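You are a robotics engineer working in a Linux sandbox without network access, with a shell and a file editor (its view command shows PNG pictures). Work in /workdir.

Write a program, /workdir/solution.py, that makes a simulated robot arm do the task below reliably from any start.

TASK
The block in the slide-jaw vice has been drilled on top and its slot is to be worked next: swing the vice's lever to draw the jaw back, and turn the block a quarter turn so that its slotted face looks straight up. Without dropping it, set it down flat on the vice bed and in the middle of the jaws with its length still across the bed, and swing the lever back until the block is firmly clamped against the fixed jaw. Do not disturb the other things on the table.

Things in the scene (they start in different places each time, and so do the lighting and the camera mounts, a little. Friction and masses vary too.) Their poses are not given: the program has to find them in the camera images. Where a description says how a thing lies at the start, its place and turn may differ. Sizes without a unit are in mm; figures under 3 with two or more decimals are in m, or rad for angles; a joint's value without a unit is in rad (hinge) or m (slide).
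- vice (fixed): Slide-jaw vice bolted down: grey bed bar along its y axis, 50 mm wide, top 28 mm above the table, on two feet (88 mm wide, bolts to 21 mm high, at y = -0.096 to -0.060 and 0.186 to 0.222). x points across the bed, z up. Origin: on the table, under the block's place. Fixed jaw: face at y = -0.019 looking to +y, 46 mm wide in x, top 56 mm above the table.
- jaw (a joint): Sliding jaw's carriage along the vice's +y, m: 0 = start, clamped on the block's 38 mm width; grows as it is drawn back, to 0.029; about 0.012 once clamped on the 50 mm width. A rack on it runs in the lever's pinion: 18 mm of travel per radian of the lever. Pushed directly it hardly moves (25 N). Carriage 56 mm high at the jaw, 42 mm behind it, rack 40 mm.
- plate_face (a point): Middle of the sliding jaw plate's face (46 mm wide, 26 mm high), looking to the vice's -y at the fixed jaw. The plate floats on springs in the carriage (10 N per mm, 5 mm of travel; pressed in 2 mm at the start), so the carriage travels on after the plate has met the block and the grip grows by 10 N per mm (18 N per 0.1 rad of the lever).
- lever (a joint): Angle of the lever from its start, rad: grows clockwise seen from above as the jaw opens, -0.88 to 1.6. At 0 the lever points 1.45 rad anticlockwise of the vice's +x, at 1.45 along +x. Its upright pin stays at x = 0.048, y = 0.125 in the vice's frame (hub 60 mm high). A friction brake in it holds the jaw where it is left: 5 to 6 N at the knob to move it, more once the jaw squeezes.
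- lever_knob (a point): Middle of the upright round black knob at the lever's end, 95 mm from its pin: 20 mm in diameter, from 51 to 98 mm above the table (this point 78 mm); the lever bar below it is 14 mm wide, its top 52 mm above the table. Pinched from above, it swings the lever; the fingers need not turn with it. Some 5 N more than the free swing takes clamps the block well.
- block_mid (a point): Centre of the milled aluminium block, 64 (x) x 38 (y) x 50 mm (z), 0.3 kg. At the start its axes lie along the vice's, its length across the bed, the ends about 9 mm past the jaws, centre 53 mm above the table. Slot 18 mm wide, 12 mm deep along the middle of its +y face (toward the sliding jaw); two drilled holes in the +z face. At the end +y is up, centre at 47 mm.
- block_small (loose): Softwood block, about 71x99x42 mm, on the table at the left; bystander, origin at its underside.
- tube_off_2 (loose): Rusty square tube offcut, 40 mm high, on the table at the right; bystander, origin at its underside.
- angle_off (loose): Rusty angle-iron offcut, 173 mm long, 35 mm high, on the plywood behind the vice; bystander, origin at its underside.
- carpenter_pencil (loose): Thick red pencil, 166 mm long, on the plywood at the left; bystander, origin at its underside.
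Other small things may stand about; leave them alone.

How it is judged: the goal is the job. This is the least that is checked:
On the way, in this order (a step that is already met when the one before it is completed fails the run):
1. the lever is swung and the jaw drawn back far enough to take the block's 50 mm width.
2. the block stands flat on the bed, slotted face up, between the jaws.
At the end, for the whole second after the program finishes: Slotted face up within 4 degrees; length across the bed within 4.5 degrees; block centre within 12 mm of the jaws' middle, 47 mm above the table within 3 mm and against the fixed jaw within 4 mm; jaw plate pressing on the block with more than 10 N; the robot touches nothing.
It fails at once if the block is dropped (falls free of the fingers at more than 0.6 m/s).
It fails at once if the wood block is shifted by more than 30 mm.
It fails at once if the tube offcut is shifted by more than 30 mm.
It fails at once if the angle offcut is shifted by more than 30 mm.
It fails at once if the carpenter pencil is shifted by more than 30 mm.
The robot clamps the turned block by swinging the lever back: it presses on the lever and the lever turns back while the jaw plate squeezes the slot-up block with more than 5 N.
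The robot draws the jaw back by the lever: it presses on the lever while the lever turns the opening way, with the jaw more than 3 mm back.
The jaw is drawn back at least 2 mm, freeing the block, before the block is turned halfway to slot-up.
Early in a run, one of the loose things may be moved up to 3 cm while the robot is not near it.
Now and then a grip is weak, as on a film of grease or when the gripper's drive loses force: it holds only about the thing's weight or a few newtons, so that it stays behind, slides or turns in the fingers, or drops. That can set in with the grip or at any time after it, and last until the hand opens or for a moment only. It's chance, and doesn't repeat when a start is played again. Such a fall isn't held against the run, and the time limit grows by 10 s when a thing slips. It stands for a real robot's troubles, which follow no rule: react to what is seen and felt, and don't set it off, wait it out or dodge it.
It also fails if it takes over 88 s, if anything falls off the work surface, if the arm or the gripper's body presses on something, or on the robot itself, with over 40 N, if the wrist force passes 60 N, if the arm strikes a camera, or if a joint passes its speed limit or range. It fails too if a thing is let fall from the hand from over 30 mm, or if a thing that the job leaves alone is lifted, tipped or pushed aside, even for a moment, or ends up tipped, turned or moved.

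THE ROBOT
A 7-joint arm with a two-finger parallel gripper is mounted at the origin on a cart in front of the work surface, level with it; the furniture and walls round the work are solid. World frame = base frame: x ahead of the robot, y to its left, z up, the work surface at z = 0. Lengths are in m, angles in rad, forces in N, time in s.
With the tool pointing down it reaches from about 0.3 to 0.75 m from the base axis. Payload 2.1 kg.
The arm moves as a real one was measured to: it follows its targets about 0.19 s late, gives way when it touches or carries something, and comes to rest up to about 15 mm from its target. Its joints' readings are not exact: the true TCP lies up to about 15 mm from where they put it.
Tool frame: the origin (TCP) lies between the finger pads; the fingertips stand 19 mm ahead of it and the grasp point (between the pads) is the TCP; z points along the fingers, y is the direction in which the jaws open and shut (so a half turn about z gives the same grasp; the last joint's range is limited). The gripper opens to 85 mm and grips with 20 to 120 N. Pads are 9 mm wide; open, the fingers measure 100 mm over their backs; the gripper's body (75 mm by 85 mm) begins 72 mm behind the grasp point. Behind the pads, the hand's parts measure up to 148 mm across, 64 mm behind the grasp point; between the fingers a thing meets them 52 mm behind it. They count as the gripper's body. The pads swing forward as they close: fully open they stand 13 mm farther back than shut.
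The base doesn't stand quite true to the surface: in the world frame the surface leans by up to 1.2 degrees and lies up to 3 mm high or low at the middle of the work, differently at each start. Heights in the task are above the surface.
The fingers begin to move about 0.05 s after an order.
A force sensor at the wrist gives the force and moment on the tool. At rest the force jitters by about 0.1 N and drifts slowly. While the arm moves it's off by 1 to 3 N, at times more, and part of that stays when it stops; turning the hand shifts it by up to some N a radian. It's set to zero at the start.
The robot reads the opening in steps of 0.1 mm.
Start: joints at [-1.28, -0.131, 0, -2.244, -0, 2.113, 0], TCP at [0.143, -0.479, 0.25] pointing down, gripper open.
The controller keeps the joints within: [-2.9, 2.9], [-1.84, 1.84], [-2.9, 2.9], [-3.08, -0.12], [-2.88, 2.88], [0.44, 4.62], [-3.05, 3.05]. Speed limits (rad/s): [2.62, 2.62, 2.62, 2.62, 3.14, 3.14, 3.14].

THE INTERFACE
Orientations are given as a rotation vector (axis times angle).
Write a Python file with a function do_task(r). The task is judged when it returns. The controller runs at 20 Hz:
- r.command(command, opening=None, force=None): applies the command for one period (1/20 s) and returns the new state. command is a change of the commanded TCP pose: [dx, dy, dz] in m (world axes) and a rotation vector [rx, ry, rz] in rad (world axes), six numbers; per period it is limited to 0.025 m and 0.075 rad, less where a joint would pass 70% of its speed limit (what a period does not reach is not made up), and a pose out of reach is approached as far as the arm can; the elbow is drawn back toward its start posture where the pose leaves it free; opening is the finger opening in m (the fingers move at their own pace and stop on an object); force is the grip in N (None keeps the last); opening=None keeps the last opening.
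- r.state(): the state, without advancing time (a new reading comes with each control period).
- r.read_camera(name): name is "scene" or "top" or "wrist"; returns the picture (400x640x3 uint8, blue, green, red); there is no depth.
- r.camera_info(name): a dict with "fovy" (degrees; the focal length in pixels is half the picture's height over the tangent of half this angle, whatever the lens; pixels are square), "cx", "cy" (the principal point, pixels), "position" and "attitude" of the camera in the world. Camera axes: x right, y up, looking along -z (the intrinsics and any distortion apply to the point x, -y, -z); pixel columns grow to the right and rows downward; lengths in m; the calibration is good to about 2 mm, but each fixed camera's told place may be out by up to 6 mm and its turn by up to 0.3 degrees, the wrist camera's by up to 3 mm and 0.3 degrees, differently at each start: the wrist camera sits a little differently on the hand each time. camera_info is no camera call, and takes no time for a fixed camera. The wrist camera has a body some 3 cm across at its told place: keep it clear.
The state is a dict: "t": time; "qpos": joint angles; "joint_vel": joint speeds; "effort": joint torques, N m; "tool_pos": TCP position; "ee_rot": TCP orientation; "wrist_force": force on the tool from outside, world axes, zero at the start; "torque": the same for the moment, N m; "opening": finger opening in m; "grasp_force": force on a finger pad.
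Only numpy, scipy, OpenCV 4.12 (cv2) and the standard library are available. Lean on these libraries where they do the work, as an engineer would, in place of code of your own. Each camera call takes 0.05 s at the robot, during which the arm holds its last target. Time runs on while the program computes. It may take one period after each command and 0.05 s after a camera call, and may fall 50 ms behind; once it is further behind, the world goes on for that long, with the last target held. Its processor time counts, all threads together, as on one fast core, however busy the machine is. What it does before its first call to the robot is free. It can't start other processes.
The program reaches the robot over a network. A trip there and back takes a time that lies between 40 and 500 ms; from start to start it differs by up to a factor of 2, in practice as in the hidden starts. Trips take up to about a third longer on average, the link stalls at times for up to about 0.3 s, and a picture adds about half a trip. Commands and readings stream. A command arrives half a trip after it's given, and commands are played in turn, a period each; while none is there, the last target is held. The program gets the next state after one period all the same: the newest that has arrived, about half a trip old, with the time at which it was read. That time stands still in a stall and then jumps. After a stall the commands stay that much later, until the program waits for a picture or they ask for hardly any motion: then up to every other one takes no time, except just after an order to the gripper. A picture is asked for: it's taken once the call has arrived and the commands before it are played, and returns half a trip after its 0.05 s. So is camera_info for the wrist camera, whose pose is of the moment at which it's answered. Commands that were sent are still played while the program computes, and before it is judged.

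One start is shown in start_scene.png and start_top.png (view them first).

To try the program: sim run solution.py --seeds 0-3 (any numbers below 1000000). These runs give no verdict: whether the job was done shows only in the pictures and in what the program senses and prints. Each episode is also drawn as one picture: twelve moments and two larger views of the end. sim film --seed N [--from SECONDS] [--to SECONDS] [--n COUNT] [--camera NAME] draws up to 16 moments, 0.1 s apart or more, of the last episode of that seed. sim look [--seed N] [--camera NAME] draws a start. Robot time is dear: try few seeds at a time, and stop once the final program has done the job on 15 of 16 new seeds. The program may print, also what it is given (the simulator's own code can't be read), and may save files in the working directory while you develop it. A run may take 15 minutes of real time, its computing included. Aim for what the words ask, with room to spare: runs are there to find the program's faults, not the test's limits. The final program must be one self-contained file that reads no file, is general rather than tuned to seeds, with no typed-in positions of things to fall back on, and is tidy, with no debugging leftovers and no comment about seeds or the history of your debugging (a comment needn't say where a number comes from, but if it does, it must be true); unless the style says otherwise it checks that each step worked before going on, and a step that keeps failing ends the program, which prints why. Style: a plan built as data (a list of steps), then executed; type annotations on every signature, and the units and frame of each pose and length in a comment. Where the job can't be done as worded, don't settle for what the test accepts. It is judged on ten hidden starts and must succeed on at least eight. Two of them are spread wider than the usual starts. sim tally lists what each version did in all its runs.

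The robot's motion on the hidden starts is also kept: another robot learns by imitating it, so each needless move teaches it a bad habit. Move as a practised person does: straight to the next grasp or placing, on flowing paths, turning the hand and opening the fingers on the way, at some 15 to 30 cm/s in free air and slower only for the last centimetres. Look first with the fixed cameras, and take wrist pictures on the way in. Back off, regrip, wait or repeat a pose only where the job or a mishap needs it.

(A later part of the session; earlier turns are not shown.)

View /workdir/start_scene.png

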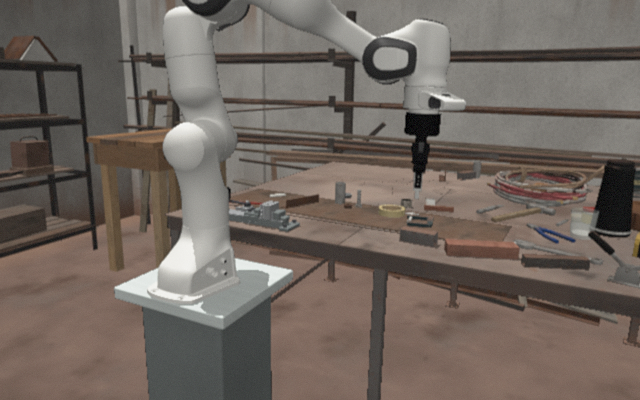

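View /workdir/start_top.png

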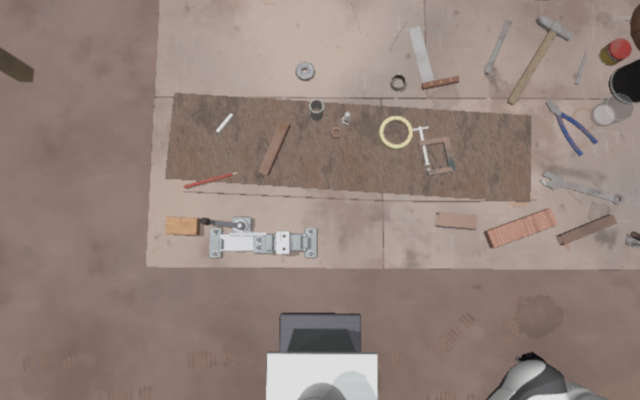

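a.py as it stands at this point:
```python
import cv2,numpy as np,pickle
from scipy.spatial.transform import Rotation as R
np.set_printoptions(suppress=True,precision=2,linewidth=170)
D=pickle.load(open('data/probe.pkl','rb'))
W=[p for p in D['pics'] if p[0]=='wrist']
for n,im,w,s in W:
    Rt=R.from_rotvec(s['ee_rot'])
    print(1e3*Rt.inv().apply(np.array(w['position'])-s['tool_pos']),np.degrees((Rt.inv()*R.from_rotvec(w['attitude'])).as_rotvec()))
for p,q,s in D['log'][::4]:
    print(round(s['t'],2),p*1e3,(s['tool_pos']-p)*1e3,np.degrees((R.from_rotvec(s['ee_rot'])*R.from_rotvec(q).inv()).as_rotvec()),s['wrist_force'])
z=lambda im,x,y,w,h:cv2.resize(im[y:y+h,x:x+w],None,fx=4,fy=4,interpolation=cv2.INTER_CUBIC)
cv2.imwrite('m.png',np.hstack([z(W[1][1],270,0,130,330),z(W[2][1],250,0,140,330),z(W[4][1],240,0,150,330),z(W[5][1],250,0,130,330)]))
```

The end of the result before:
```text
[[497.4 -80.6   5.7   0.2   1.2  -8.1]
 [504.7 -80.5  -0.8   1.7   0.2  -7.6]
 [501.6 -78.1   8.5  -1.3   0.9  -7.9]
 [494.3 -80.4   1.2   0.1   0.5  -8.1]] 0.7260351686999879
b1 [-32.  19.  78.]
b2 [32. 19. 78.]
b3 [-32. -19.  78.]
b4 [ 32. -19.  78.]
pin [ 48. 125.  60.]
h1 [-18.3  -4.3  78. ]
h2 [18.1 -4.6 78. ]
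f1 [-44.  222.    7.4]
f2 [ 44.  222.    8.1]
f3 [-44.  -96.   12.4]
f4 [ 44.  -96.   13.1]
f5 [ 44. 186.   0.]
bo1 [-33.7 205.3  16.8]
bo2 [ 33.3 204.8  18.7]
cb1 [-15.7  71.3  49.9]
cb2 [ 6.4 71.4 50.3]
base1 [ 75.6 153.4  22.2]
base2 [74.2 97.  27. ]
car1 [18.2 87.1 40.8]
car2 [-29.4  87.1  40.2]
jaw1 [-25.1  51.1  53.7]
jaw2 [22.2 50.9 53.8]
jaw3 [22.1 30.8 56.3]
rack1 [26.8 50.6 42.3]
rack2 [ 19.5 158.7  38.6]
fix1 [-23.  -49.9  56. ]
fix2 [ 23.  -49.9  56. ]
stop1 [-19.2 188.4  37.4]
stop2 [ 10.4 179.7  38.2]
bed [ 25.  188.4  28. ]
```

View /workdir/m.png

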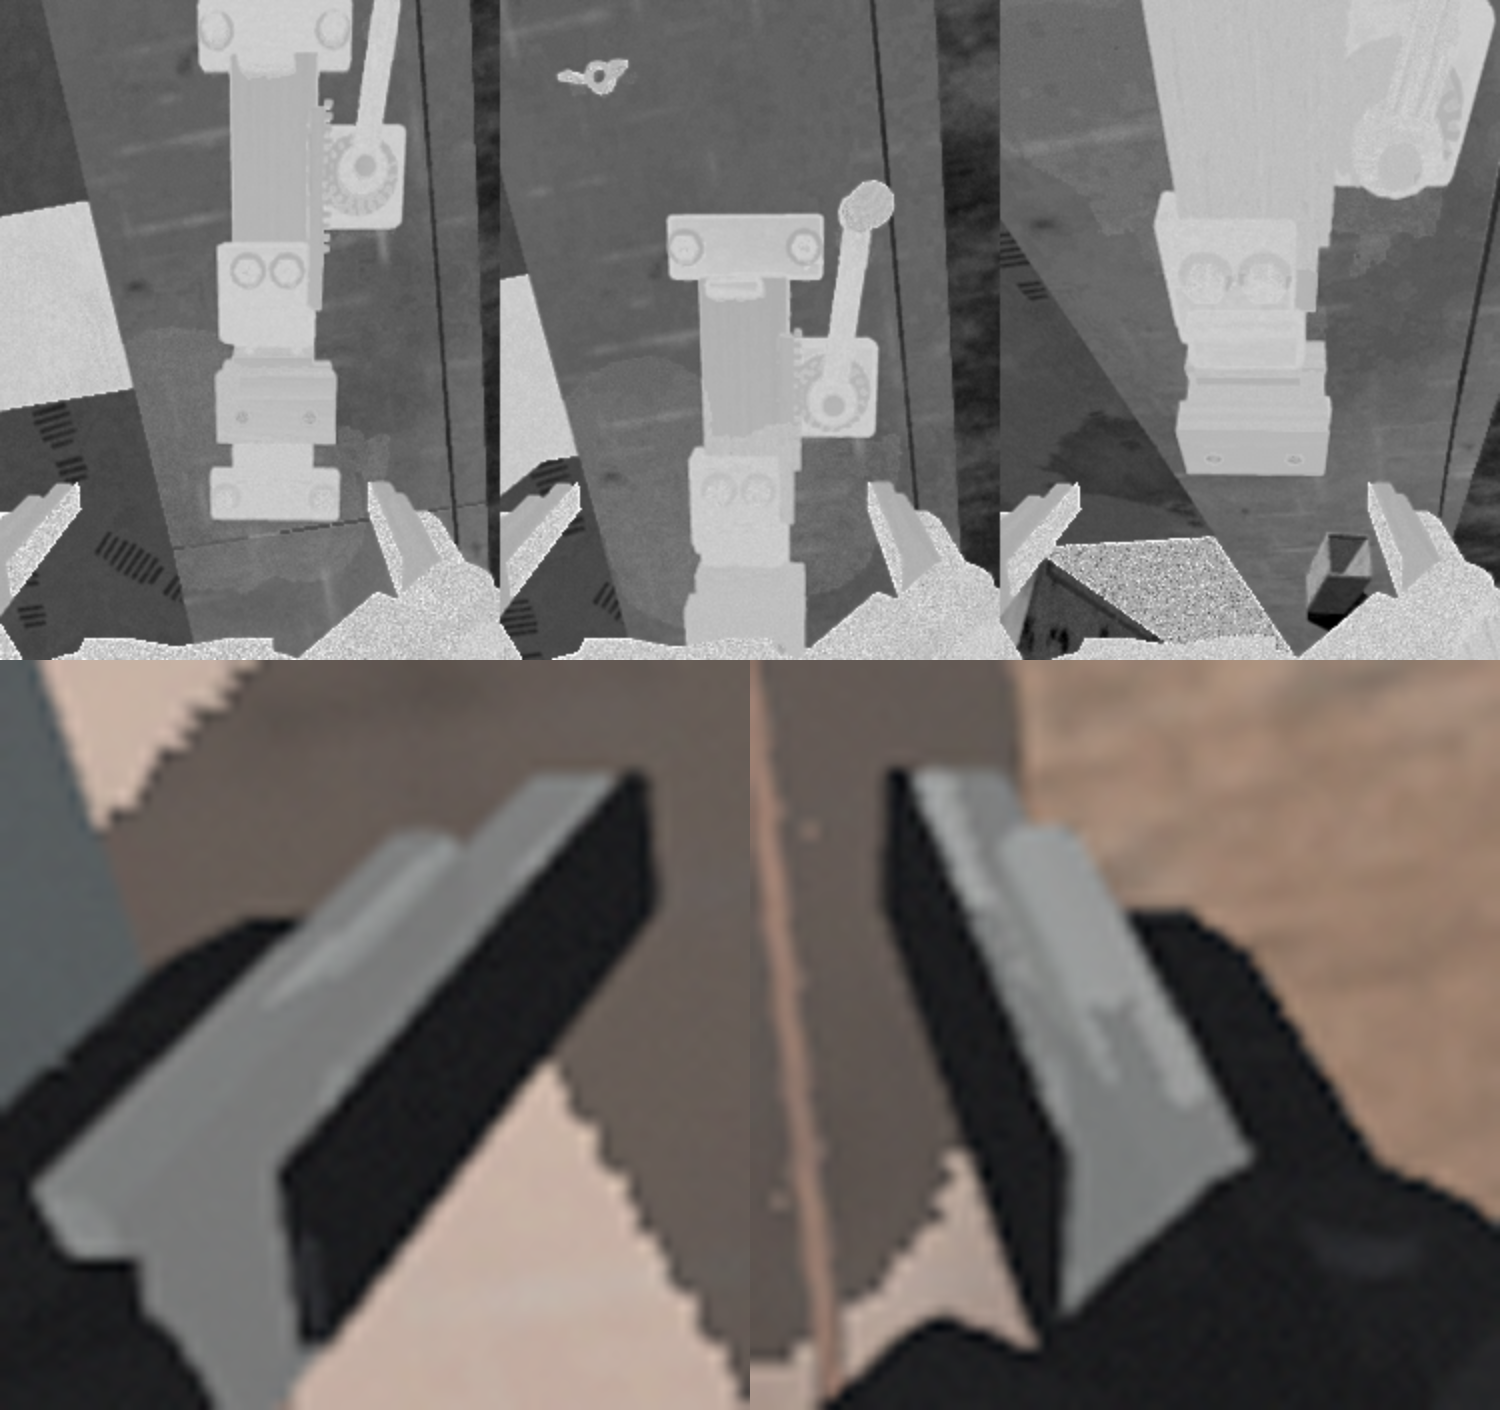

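```bash
cd /workdir; cat > solution.py <<'E'
"""Open a slide-jaw vice, turn its block slot-up and clamp it again.

The top camera finds the vice. Wrist pictures taken on the way in are matched against an edge
model of the vice and the block. The block is gripped by its ends with the hand leaning one way
along the bed and set down with the hand leaning the other way, which makes the quarter turn.

Units: m, rad, N and s, unless a name or comment says mm or px. A Pose is a 4x4 matrix.
Frames:
  world  the robot's base, as its joint readings place things
  vice   origin on the table under the block; x across the bed, y toward the sliding jaw, z up
  lever  origin on the table under the pin; x toward the knob, z up
  block  origin at its centre; x along its length, y out of the slotted face
  tool   origin at the TCP; z along the fingers, y the way they open
  camera x right, y up, looking along -z
"""
from collections import Counter, deque
from typing import Any, Callable, NamedTuple, Optional, Sequence

import cv2
import numpy as np
from scipy.interpolate import BSpline
from scipy.optimize import least_squares
from scipy.spatial.transform import Rotation

Array = np.ndarray
Pose = np.ndarray
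Vector = Sequence[float] | Array
MM = 0.001

# Vice and block (m, vice frame; lever angles in rad from the start, growing as the jaw opens).
PIN = np.array([0.048, 0.125, 0.0])
LEVER_HEADING = 1.45        # of the lever at angle 0, anticlockwise from +x
LEVER_LENGTH = 0.095
LEVER_OPEN = 1.45           # leaves 62 mm between the jaws
LEVER_WIDE_ENOUGH = 1.25    # leaves 58 mm
LEVER_TOUCHING = 0.78       # the plate meets the turned block
LEVER_FIRM = 0.69           # about 16 N on the turned block
LEVER_CLAMPED = 0.60        # about 32 N
JAW_PER_RAD = 0.018
FIXED_JAW_Y = -0.019
FREE_PLATE_Y = 0.017        # face of the unloaded plate at lever angle 0
BED_Z = 0.028
KNOB_WIDTH = 0.020
KNOB_GRIP_Z = 0.081
BLOCK_SIZE = np.array([0.064, 0.038, 0.050])    # block frame
TURN_Z = 0.085              # block centre at which its corners clear the jaws

# Hand (m, tool frame; rad; N; m/s; rad/s; s).
HAND_DOWN = Rotation.from_euler("ZX", [np.pi / 2, np.pi])   # opens along x, camera toward -y
MAX_LEAN = np.radians(53)   # beyond this the hand comes too near the jaws
FULL_OPENING, KNOB_OPENING = 0.085, 0.046
PAD_SETBACK = 0.004         # the pads stand behind the TCP when open to the block's length
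BLOCK_GRIP, KNOB_GRIP = 90.0, 50.0
FORCE_LIMIT = 30.0
FAST, NEAR, SLOW = 0.28, 0.10, 0.025
TURN_RATE = 1.15
PERIOD, ARM_LAG = 0.05, 0.19


class Abort(Exception):
    """The job cannot go on; the message says why."""


# ---------------------------------------------------------------- geometry

def pose(position: Vector = (0, 0, 0), rotvec: Vector = (0, 0, 0)) -> Pose:
    """Pose from a position (m) and a rotation vector (rad), both in the parent frame."""
    matrix = np.eye(4)
    matrix[:3, :3] = cv2.Rodrigues(np.array(rotvec, float))[0]
    matrix[:3, 3] = position
    return matrix


def carry(frame: Pose, points: Array) -> Array:
    """Points (m) of `frame`, expressed in its parent frame."""
    return points @ frame[:3, :3].T + frame[:3, 3]


def nudged(frame: Pose, change: Array) -> Pose:
    """`frame` shifted (m) and turned about its own origin (rad), along the parent's axes."""
    matrix = pose(rotvec=change[3:6]) @ frame
    matrix[:3, 3] = frame[:3, 3] + change[:3]
    return matrix


def difference(to: Pose, start: Pose) -> Array:
    """The change (m, rad; parent's axes) that nudges `start` onto `to`."""
    turn = Rotation.from_matrix(to[:3, :3] @ start[:3, :3].T).as_rotvec()
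    return np.r_[to[:3, 3] - start[:3, 3], turn]


def lever_pose(angle: float) -> Pose:
    """Lever frame in the vice frame."""
    return pose(PIN, (0, 0, LEVER_HEADING - angle))


def roll_of(block: Pose) -> float:
    """Turn (rad) of a block (vice frame) about x: 0 is drilled face up, pi/2 is slot up."""
    return np.pi / 2 + float(np.arctan2(-block[1, 1], block[2, 1]))


# ---------------------------------------------------------------- edge model

TINT, CONTRAST, DARK = range(3)     # an edge shows as steel on table, any step, or dark on light


class Shape(NamedTuple):
    """Sampled edges of a rigid part and the boxes that fill it (m, the part's own frame)."""
    points: Array
    tangents: Array
    left: Array         # normals of the two faces that meet at each edge
    right: Array
    cues: Array
    sharp: Array        # the edge also shows when both its faces are seen
    boxes: Array        # (n, 2, 3): lowest and highest corner


class Outline(NamedTuple):
    """Edge samples seen by a camera (m, the part's own frame), the part lying to their left."""
    points: Array
    tangents: Array
    cues: Array


Placed = tuple[Shape, Pose]     # a part and its pose in the world


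def prism(profile: Array, low: float, high: float, fill: Sequence[Vector], cue: int = TINT,
          sharp: bool = False, axes: Sequence[int] = (0, 1, 2)) -> Shape:
    """An anticlockwise profile drawn out from `low` to `high` (mm). `axes` reorders the
    coordinates afterwards; `fill` lists boxes as x0, x1, y0, y1, z0, z1 (mm, part frame)."""
    up = np.array([0.0, 0.0, 1.0])
    corners = np.c_[profile, np.zeros(len(profile))]
    following = np.roll(corners, -1, axis=0)
    normals = np.cross(following - corners, up)
    rows = []
    for a, b, side, before in zip(corners, following, normals, np.roll(normals, 1, axis=0)):
        for start, end, left, right in ((a + high * up, b + high * up, up, side),
                                        (a + low * up, b + low * up, side, -up),
                                        (a + low * up, a + high * up, before, side)):
            length = np.linalg.norm(end - start)
            count = int(length / 3.5 + 0.7)
            rows += [((start + (end - start) * (i + 0.5) / count) * MM, (end - start) / length,
                      left, right) for i in range(count)]
    edges = np.array(rows)[:, :, list(axes)].transpose(1, 0, 2)
    boxes = np.reshape(fill, (-1, 3, 2)).transpose(0, 2, 1) * MM
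    return Shape(*edges, np.full(len(rows), cue), np.full(len(rows), sharp), boxes)


def box(*bounds: float, cue: int = TINT) -> Shape:
    """A box given as x0, x1, y0, y1, z0, z1 (mm, part frame)."""
    x0, x1, y0, y1, z0, z1 = bounds
    return prism(np.array([(x0, y0), (x1, y0), (x1, y1), (x0, y1)]), z0, z1, [bounds], cue)


def post(x: float, y: float, radius: float, low: float, high: float, cue: int = TINT) -> Shape:
    """An upright cylinder (mm, part frame)."""
    angles = np.linspace(0, 2 * np.pi, 16, endpoint=False)
    half = 0.7 * radius
    return prism(np.c_[x + radius * np.cos(angles), y + radius * np.sin(angles)], low, high,
                 [(x - half, x + half, y - half, y + half, low, high)], cue)


def join(*shapes: Shape) -> Shape:
    return Shape(*(np.concatenate(field) for field in zip(*shapes)))


# Sizes in mm: from the task where it gives them, otherwise measured in wrist pictures.
BASE = join(box(-25, 25, -60, 188, 0, 28),          # vice frame: bed
            box(-44, 44, -96, -60, 0, 12),          # feet
            box(-44, 44, 186, 222, 0, 12),
            box(-23, 23, -50, -19, 28, 56),         # fixed jaw
            box(24, 74, 97, 153, 0, 27))            # pinion's seat
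CARRIAGE = join(box(-24, 22, 30, 51, 28, 56),       # vice frame at lever angle 0: sliding jaw
                box(-23, 23, 17, 25, 30, 56),       # plate
                box(-32, 18, 30, 87, 16, 41),       # slide
                box(19, 27, 50, 158, 29, 40))       # rack
LEVER = join(box(0, 95, -7, 7, 44, 52),             # lever frame: bar, hub and knob
             post(0, 0, 13, 40, 57, DARK),
             post(95, 0, 10, 56, 95, DARK))
BLOCK = join(prism(np.array([(-19, -25), (19, -25), (19, -9), (7, -9), (7, 9), (19, 9), (19, 25),
                             (-19, 25)]), -32, 32,
                   [(-32, 32, -19, 7, -25, 25), (-32, 32, 0, 19, -25, -9), (-32, 32, 0, 19, 9, 25)],
                   sharp=True, axes=(2, 0, 1)),     # block frame: slotted body and two holes
             post(-18, -4.5, 4, 25, 25.1, DARK), post(18, -4.5, 4, 25, 25.1, DARK))
OPEN_PADS = join(box(-4.5, 4.5, 42.7, 43.7, -31.5, 6, cue=DARK),    # tool frame, fully open
                 box(-4.5, 4.5, -43.7, -42.7, -31.5, 6, cue=DARK))
FINGER = join(box(-7, 7, -9, 9, -35, 16), box(-15, 15, -22, 22, -70, -26))  # tool axes, centred
PALM = box(-24, 60, -80, 80, -140, -54)                                     # tool frame


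def vice_parts(vice: Pose, lever: float) -> list[Placed]:
    """The parts of a vice standing at `vice` (world) with its lever at `lever` (rad)."""
    return [(BASE, vice), (CARRIAGE, vice @ pose((0, JAW_PER_RAD * lever, 0))),
            (LEVER, vice @ lever_pose(lever))]


def hand_parts(tool: Pose, opening: float) -> list[Placed]:
    """The parts of the hand that hide things from the wrist camera; `tool` is in the world."""
    return [(PALM, tool)] + [(FINGER, tool @ pose((0, side * (opening / 2 + 0.008), 0)))
                             for side in (-1, 1)]


def first_hit(eye: Array, points: Array, parts: Sequence[Placed]) -> Array:
    """Share of the way from `eye` to each point (m, world) at which a part is met; inf if none."""
    nearest = np.full(len(points), np.inf)
    for shape, frame in parts:
        inverse = np.linalg.inv(frame)
        origin = carry(inverse, eye)
        rays = (carry(inverse, points) - origin + 1e-12).T
        walls = shape.boxes + np.array([[0.3 * MM], [-0.3 * MM]])
        crossings = (walls - origin)[..., None] / rays
        enter, leave = crossings.min(axis=1).max(axis=1), crossings.max(axis=1).min(axis=1)
        nearest = np.minimum(nearest, np.where((enter < leave) & (leave > 0), enter, np.inf).min(0))
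    return nearest


def outline(part: Placed, scene: Sequence[Placed], eye: Array) -> Outline:
    """The edges of `part` that show from `eye` (m, world) among the parts of `scene`."""
    shape, frame = part
    to_eye = carry(np.linalg.inv(frame), eye) - shape.points
    to_eye /= np.linalg.norm(to_eye, axis=1, keepdims=True)
    left, right = (shape.left * to_eye).sum(1) > 0, (shape.right * to_eye).sum(1) > 0
    keep = np.flatnonzero((left != right) | (left & shape.sharp))
    keep = keep[first_hit(eye, carry(frame, shape.points[keep]), scene) > 1]
    points, cues = shape.points[keep], shape.cues[keep]
    tangents = shape.tangents[keep] * np.where(left[keep], 1, -1)[:, None]
    beside = points + 0.002 * np.cross(tangents, to_eye[keep])
    against_steel = np.isfinite(first_hit(eye, carry(frame, beside), scene))
    return Outline(points, tangents, np.where(against_steel & (cues == TINT), CONTRAST, cues))


# ---------------------------------------------------------------- vision

class Picture:
    """An image and the pose (world) of the camera that took it."""

    def __init__(self, image: Array, lens: dict[str, Any], camera: Pose) -> None:
        self.eye = camera[:3, 3]
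        self.from_world = np.linalg.inv(camera)
        self.size = np.array(image.shape[1::-1])                                    # px
        self.focal = image.shape[0] / 2 / np.tan(np.radians(lens["fovy"]) / 2)      # px
        self.centre = np.array([lens["cx"], lens["cy"]])                            # px
        colour = image.astype(np.float32) + 8
        # Steel is bluer than the table by much the same ratio in light and in shadow.
        self.tint = np.log(colour[..., 0] / colour[..., 2])
        grey = cv2.cvtColor(colour, cv2.COLOR_BGR2GRAY)
        level = cv2.blur(grey, (15, 15))
        self.slopes = cv2.merge([cv2.Sobel(layer, -1, dx, 1 - dx, scale=1 / 8) / unit
                                 for layer, unit in ((self.tint, 0.03), (grey, 0.03 * level))
                                 for dx in (1, 0)])

    def project(self, points: Array) -> Array:
        """Pixel positions of points (m, world)."""
        local = carry(self.from_world, points)
        return self.centre + self.focal * local[..., :2] / local[..., 2:] * (-1, 1)

    def trace(self, edges: Outline, frame: Pose) -> tuple[Array, Array]:
        """Pixel positions and outward image normals of an outline placed at `frame` (world)."""
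        pixels = self.project(carry(frame, edges.points))
        along = self.project(carry(frame, edges.points + MM * edges.tangents)) - pixels
        along /= np.linalg.norm(along, axis=1, keepdims=True) + 1e-9
        return pixels, along[:, ::-1] * (-1, 1)

    def seen(self, part: Placed, scene: Sequence[Placed]) -> Outline:
        """The outline of `part` as far as it lies inside the picture."""
        edges = outline(part, scene, self.eye)
        pixels = self.project(carry(part[1], edges.points))
        inside = ((pixels > 3) & (pixels < self.size - 4)).all(axis=1)
        return Outline(*(field[inside] for field in edges))

    def strength(self, pixels: Array, normals: Array, cues: Array) -> Array:
        """How plainly each of n edges shows at (m, n, 2) pixel positions; 1 is a clear edge."""
        slopes = cv2.remap(self.slopes, pixels.astype(np.float32), None, cv2.INTER_LINEAR)
        nx, ny = normals.T.astype(np.float32)
        tint = slopes[..., 0] * nx + slopes[..., 1] * ny
        light = slopes[..., 2] * nx + slopes[..., 3] * ny
        return np.where(cues == TINT, -tint, np.where(cues == DARK, light / 2, np.abs(light)))


Model = Callable[[Array], list[Placed]]     # parameters -> parts placed in the world


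def trace_all(picture: Picture, edges: Sequence[Outline],
              parts: Sequence[Placed]) -> tuple[Array, Array, Array]:
    """Pixel positions, image normals and cues of several parts' outlines."""
    traced = [(*picture.trace(e, frame), e.cues) for e, (_, frame) in zip(edges, parts)]
    pixels, normals, cues = (np.concatenate(field) for field in zip(*traced))
    return pixels, normals, cues


def fit(picture: Picture, model: Model, spread: Array, others: Sequence[Placed],
        reaches: Sequence[float] = (6, 3, 2)) -> tuple[Array, float]:
    """Pull a model's edges onto the picture's, looking ever less far (px) for them.

    The parameters start at zero and are expected within `spread`; `others` only hide edges.
    Returns the parameters and the weighted share of the edges that were found in place.
    """
    scaled, share = np.zeros(len(spread)), 0.0
    for reach in reaches:
        parts = model(scaled * spread)
        edges = [picture.seen(part, [*parts, *others]) for part in parts]
        pixels, normals, cues = trace_all(picture, edges, parts)
        if len(pixels) < 12:
            return scaled * spread, 0.0
        steps = np.arange(-reach, reach + 0.01, 0.25)
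        strength = picture.strength(pixels + steps[:, None, None] * normals, normals, cues)
        strength = cv2.GaussianBlur(strength, (1, 7), 0)
        best = (strength * (1 - 0.4 * (steps[:, None] / reach) ** 2)).argmax(axis=0)
        found = np.clip(strength[best, np.arange(len(best))], 0, 1)
        trust = np.where(cues == CONTRAST, 0.5, 1.0)
        targets = pixels + steps[best, None] * normals

        def misses(x: Array) -> Array:
            points = [carry(frame, e.points) for e, (_, frame) in zip(edges, model(x * spread))]
            return ((picture.project(np.concatenate(points)) - targets) * normals).sum(axis=1)

        scaled = least_squares(lambda x: np.r_[misses(x) * found * trust, x], scaled, loss="soft_l1",
                               f_scale=reach / 6, ftol=3e-3, max_nfev=10).x
        share = float(np.average(found * (np.abs(misses(scaled)) < 1.2), weights=trust))
    return scaled * spread, share


def best_shift(picture: Picture, parts: Sequence[Placed], others: Sequence[Placed],
               shifts: Array) -> tuple[Array, float]:
    """Of the given shifts (m, world), the one that lays the parts best on the picture's edges,
    and its score from 0 to 1."""
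    edges = [Outline(*(field[::2] for field in picture.seen(part, [*parts, *others])))
             for part in parts]
    _, normals, cues = trace_all(picture, edges, parts)
    if len(cues) < 6:
        return np.zeros(3), 0.0
    points = np.concatenate([carry(frame, e.points) for e, (_, frame) in zip(edges, parts)])
    strength = picture.strength(picture.project(points + shifts[:, None]), normals, cues)
    scores = np.average(np.clip(strength, 0, 1), axis=1, weights=np.where(cues == CONTRAST, 0.3, 1))
    return shifts[scores.argmax()], float(scores.max())


def grid(reach: Vector, step: float) -> Array:
    """Offsets (m) on a lattice, out to `reach` on each of three axes."""
    axes = [step * np.arange(-round(r / step), round(r / step) + 1) for r in reach]
    return np.stack(np.meshgrid(*axes), axis=-1).reshape(-1, 3)


def search_vice(picture: Picture, block: Pose) -> Pose:
    """Rough pose (world) of the shut vice: its plan view matched over the arm's whole reach."""
    cell, half = 0.005, 40                      # m per cell; cells from a template's middle
    corner = np.array([0.10, -0.75, BED_Z])     # m, world: first cell of the searched plane
    middle = np.array([0.0, 0.065, 0.0])        # m, vice frame: middle of the template
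    cells = np.stack(np.meshgrid(np.arange(170), np.arange(300), [0]), axis=-1)[:, :, 0]
    plan = cv2.remap(picture.tint, picture.project(corner + cell * cells).astype(np.float32), None,
                     cv2.INTER_LINEAR, borderMode=cv2.BORDER_REPLICATE)
    template = np.zeros((2 * half + 1, 2 * half + 1), np.float32)
    for shape, frame in [*vice_parts(pose(-middle), 0.0), (BLOCK, pose(-middle) @ block)]:
        for (x0, y0, _), (x1, y1, _) in shape.boxes:
            rim = carry(frame, np.array([(x0, y0, 0), (x1, y0, 0), (x1, y1, 0), (x0, y1, 0)]))
            cv2.fillConvexPoly(template, np.int32(np.round(rim[:, :2] / cell + half)), 1.0)
    plan, template = (cv2.GaussianBlur(layer, (0, 0), 1) - cv2.GaussianBlur(layer, (0, 0), 5)
                      for layer in (plan, template))
    matches = []
    for degrees in range(-90, 91, 4):
        turned = cv2.warpAffine(template, cv2.getRotationMatrix2D((half, half), -degrees, 1),
                                template.shape)
        _, score, _, place = cv2.minMaxLoc(cv2.matchTemplate(plan, turned, cv2.TM_CCORR_NORMED))
        matches.append((score, place, np.radians(degrees)))
    _, place, yaw = max(matches)
    return pose((*(corner[:2] + cell * (np.array(place) + half)), 0), (0, 0, yaw)) @ pose(-middle)


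def fit_vice(picture: Picture, vice: Pose, lever: float, block: Optional[Pose], spread: Array,
             others: Sequence[Placed]) -> tuple[Pose, float, float]:
    """Refined vice pose (world), lever angle (rad) and share of edges found. `block` (vice
    frame) is given while it is still clamped, and so part of the vice."""
    def model(x: Array) -> list[Placed]:
        frame = nudged(vice, x)
        return vice_parts(frame, lever + x[6]) + ([] if block is None else [(BLOCK, frame @ block)])

    change, share = fit(picture, model, spread, others)
    return nudged(vice, change), lever + float(change[6]), share


def fit_block(picture: Picture, block: Pose, others: Sequence[Placed]) -> tuple[Pose, float]:
    """Refined block pose (world) and share of edges found."""
    spread = np.array([0.003] * 3 + [0.04, 0.015, 0.02])    # m, rad
    change, share = fit(picture, lambda x: [(BLOCK, block @ pose(x[:3], x[3:]))], spread, others)
    return block @ pose(change[:3], change[3:]), share


def search_block(picture: Picture, around: Pose, others: Sequence[Placed]) -> tuple[Pose, float]:
    """Pose (world) and share of edges of a block that lies near `around` (world) at any roll."""
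    shifts = grid((0.003, 0.021, 0.021), 0.003) @ around[:3, :3].T
    guesses = []
    for roll in np.radians(np.arange(0, 360, 10)):
        guess = around @ pose(rotvec=(roll, 0, 0))
        shift, score = best_shift(picture, [(BLOCK, guess)], others, shifts)
        guesses.append((pose(shift) @ guess, score))
    guesses.sort(key=lambda item: -item[1])
    return max((fit_block(picture, guess, others) for guess, _ in guesses[:8]),
               key=lambda item: item[1])
E
cat > viz.py <<'E'
import cv2,numpy as np,pickle,time
from solution import *
np.set_printoptions(suppress=True,precision=1,linewidth=170)
def fmt(T): return f"{T[:3,3]*1e3} {np.degrees(Rotation.from_matrix(T[:3,:3]).as_rotvec())}"
def draw(im,P,parts,others=(),crop=(170,0,300,340),k=3):
    x,y,w,h=crop;o=cv2.resize(im[y:y+h,x:x+w],None,fx=k,fy=k,interpolation=cv2.INTER_CUBIC)
    px,n,c=trace_all(P,[P.seen(p,[*parts,*others]) for p in parts],parts)
    for p,nn,cc in zip(px,n,c):
        q=(p-(x,y)+.5)*k-.5;cv2.circle(o,tuple(np.int32(q.round())),1,[(0,0,255),(255,100,0),(0,255,0)][cc],-1)
    return o
if __name__=='__main__':
    D=pickle.load(open('data/probe.pkl','rb'));B=pose((0,0,.053))
    _,im,ci,s=D['pics'][0];tci=ci;t=time.process_time();P=Picture(im,ci,pose(ci['position'],ci['attitude']))
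    V=search_vice(P,B);print(fmt(V),time.process_time()-t)
    TS=np.array([.01,.01,.0005,.002,.002,.05,.01])
    V,l,sh=fit_vice(P,V,0,B,TS,[]);print(fmt(V),l,sh,time.process_time()-t)
    O=[]
    for n,im,ci,s in D['pics'][2:]:
        if n!='wrist':continue
        t=time.process_time();C=pose(ci['position'],ci['attitude']);P=Picture(im,ci,C);T=pose(s['tool_pos'],s['ee_rot']);H=hand_parts(T,s['opening'])
        sh,sc=best_shift(P,vice_parts(V,0),H,grid((.03,.03,0),.002)@C[:3,:3].T)
        V2,l,q=fit_vice(P,pose(sh)@V,0,B,np.array([.01]*3+[.01,.01,.02,.05]),H);t=time.process_time()-t
        b,q2=fit_block(P,V2@B,H+vice_parts(V2,l))
        x,q3=fit(P,lambda x:[(OPEN_PADS,T@pose(x))],np.full(3,.003),[],(8,5,3,2))
        print(fmt(V2),round(l,3),round(q,2),round(t,3),fmt(np.linalg.inv(V2)@b),round(q2,2),x*1e3,q3)
        O.append(draw(im,P,vice_parts(V2,l)+[(BLOCK,b),(OPEN_PADS,T@pose(x))],[],(170,0,230,340)))
    cv2.imwrite('m.png',np.vstack([np.hstack(O[:3]),np.hstack(O[3:])]))
    for f in [f'pics/look_{i}.png' for i in [*range(1,9),*range(10,34)]]+['start_top.png']:
        P=Picture(cv2.imread(f),tci,pose(tci['position'],tci['attitude']));V=search_vice(P,B);V2,l,sh=fit_vice(P,V,0,B,TS,[]);print(fmt(V),fmt(V2),round(sh,2))
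E
OMP_NUM_THREADS=1 python3 viz.py
```

View /workdir/m.png

```text
[493.7 -69.    0. ] [  0.   0. -10.] 0.06451610400000002
[493.7 -69.3   0. ] [ -0.1   0.9 -10. ] -0.0038252752256244366 0.9242615283023752 0.11981753699999997
[493.7 -69.3   0. ] [ -0.1   0.9 -10. ] 0.0 0.0 0.041 [ 0.  0. 53.] [-0. -0.  0.] 0.0 [ 0.8 -1.6 -9. ] 0.9118035425698119
[496.9 -80.9   8.8] [-0.4  1.6 -8.1] -0.014 0.88 0.131 [ 1.  -0.7 51.2] [-0.3 -1.6 -0.2] 0.97 [ 0.8 -1.6 -9.1] 0.9158596758331571
[503.6 -80.2   7.4] [-0.4 -0.5 -8.1] 0.0 0.93 0.088 [ 0. -0. 53.] [-0.  0.  0.] 0.0 [ 0.8 -1.6 -9. ] 0.8953625227191618
[504.6 -81.8   6.5] [-0.3 -0.  -8.6] -0.008 0.89 0.068 [ 0.  0. 53.] [-0.  0.  0.] 0.0 [ 0.8 -1.6 -6.7] 0.8571428571428571
[500.8 -77.2   8.5] [-0.2  1.5 -8.1] 0.0 0.79 0.1 [ 0.6  1.  53.6] [ 0.2 -1.2 -0.2] 0.99 [ 0.8 -1.6 -9. ] 0.885925892740488
[495.1 -80.4   0.5] [-0.3 -0.4 -7.9] -0.002 0.89 0.093 [ 0.5 -1.5 55.3] [-1.6  0.  -0.1] 1.0 [ 0.9 -1.6 -8.8] 0.9107142857142857
[493.7 -69.    0. ] [  0.   0. -10.] [493.7 -69.3   0. ] [ -0.1   0.9 -10.1] 0.93
[556.3  36.    0. ] [ 0.  0. 10.] [554.8  36.    0.8] [ 0.7 -1.3 10.4] 0.95
[533.2 -24.6   0. ] [ 0.  0. -6.] [531.9 -25.8  -9.1] [-0.1  0.  -6.6] 0.9
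[497.3 -90.    0. ] [0. 0. 2.] [497.1 -91.4  -1.8] [-0.  -1.6  2.4] 0.94
[533.2 -29.6   0. ] [ 0.  0. -6.] [530.1 -27.6   0.4] [ 0.1  0.1 -6.9] 0.94
[472.7 -30.    0. ] [ 0.  0. -2.] [472.7 -30.3  -9.7] [ 0.  -0.1 -3.5] 0.95
[502.7 -70.    0. ] [ 0.  0. -2.] [500.4 -72.1 -10.4] [-0.   1.2 -3.5] 0.93
[488.2 -69.6   0. ] [ 0.  0. -6.] [489.  -69.4   2.8] [ 1.4 -0.9 -4.7] 0.97
[491.8  70.4   0. ] [0. 0. 6.] [491.4  72.9  -1.1] [0.1 1.3 7.9] 0.94
[521.8 -54.6   0. ] [0. 0. 6.] [522.  -54.9  -7.5] [0.  0.5 5.4] 0.96
[558.2 -59.6   0. ] [ 0.  0. -6.] [560.7 -62.8 -11.4] [ 0.  -0.  -5.6] 0.95
[483.7 -94.    0. ] [  0.   0. -10.] [482.7 -93.7   3.4] [  0.   -0.  -10.3] 0.93
[493.7 -19.    0. ] [  0.   0. -10.] [497.5 -20.3  -9.7] [ 0.  -0.  -8.1] 0.92
[523.2 -89.6   0. ] [ 0.  0. -6.] [522.9 -91.3   1.7] [ 0.1 -1.9 -4. ] 0.95
[ 526.3 -164.     0. ] [ 0.  0. 10.] [ 525.5 -166.2    4.2] [0.1 1.4 9.1] 0.95
[478.7  76.    0. ] [  0.   0. -10.] [478.4  80.1   0.1] [ 0.   0.  -8.7] 0.93
[ 512.7 -160.     0. ] [ 0.  0. -2.] [ 513.4 -160.3  -11.6] [ 0.   0.  -2.8] 0.97
[ 487.7 -130.     0. ] [ 0.  0. -2.] [ 489.6 -130.5    5.4] [ 0.2 -1.7 -1.7] 0.93
[483.7  16.    0. ] [  0.   0. -10.] [488.6  16.2 -12.5] [-0.2  2.  -7.6] 0.9
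[488.7  66.    0. ] [  0.   0. -10.] [493.1  68.9  -9.2] [-0. -0. -8.] 0.93
[493.2 -39.6   0. ] [ 0.  0. -6.] [491.6 -39.2  -0.1] [ 0.2 -1.2 -7.6] 0.92
[508.7 -79.    0. ] [  0.   0. -10.] [508.9 -77.6 -13.3] [ 0.   0.1 -9.6] 0.95
[ 487.3 -175.     0. ] [0. 0. 2.] [ 485.9 -179.8  -14.4] [ 0.  -0.   2.5] 0.95
[548.7  66.    0. ] [  0.   0. -10.] [549.1  65.9  -1.3] [ 0.1  0.  -9.3] 0.93
[ 487.7 -100.     0. ] [ 0.  0. -2.] [ 488.7 -103.1    0. ] [ 0.  -0.   0.1] 0.96
[ 522.7 -130.     0. ] [ 0.  0. -2.] [ 519.5 -129.8   -1.9] [ 0.1 -0.8 -3.1] 0.92
[ 506.8 -174.6    0. ] [0. 0. 6.] [ 501.9 -177.2   -5.4] [0.1 1.5 4.9] 0.95
[518.2  45.4   0. ] [ 0.  0. -6.] [519.9  47.6  -9.7] [ 0.   0.1 -4.3] 0.93
[488.7 156.    0. ] [  0.   0. -10.] [493.1 157.    0.3] [ 0.1 -0.5 -8.4] 0.94
[508.2  15.4   0. ] [ 0.  0. -6.] [509.6  16.8  -0.2] [ 0.  -0.4 -4.9] 0.91
[507.3 -55.    0. ] [0. 0. 2.] [505.2 -57.2  -9.6] [0.  0.8 1.4] 0.93
[537.7 -65.    0. ] [ 0.  0. -2.] [541.3 -64.8  -4.9] [ 0.2  0.7 -0.6] 0.95
[492.3 110.    0. ] [0. 0. 2.] [488.1 115.   -0.2] [-0.  -0.4  0.1] 0.93
```

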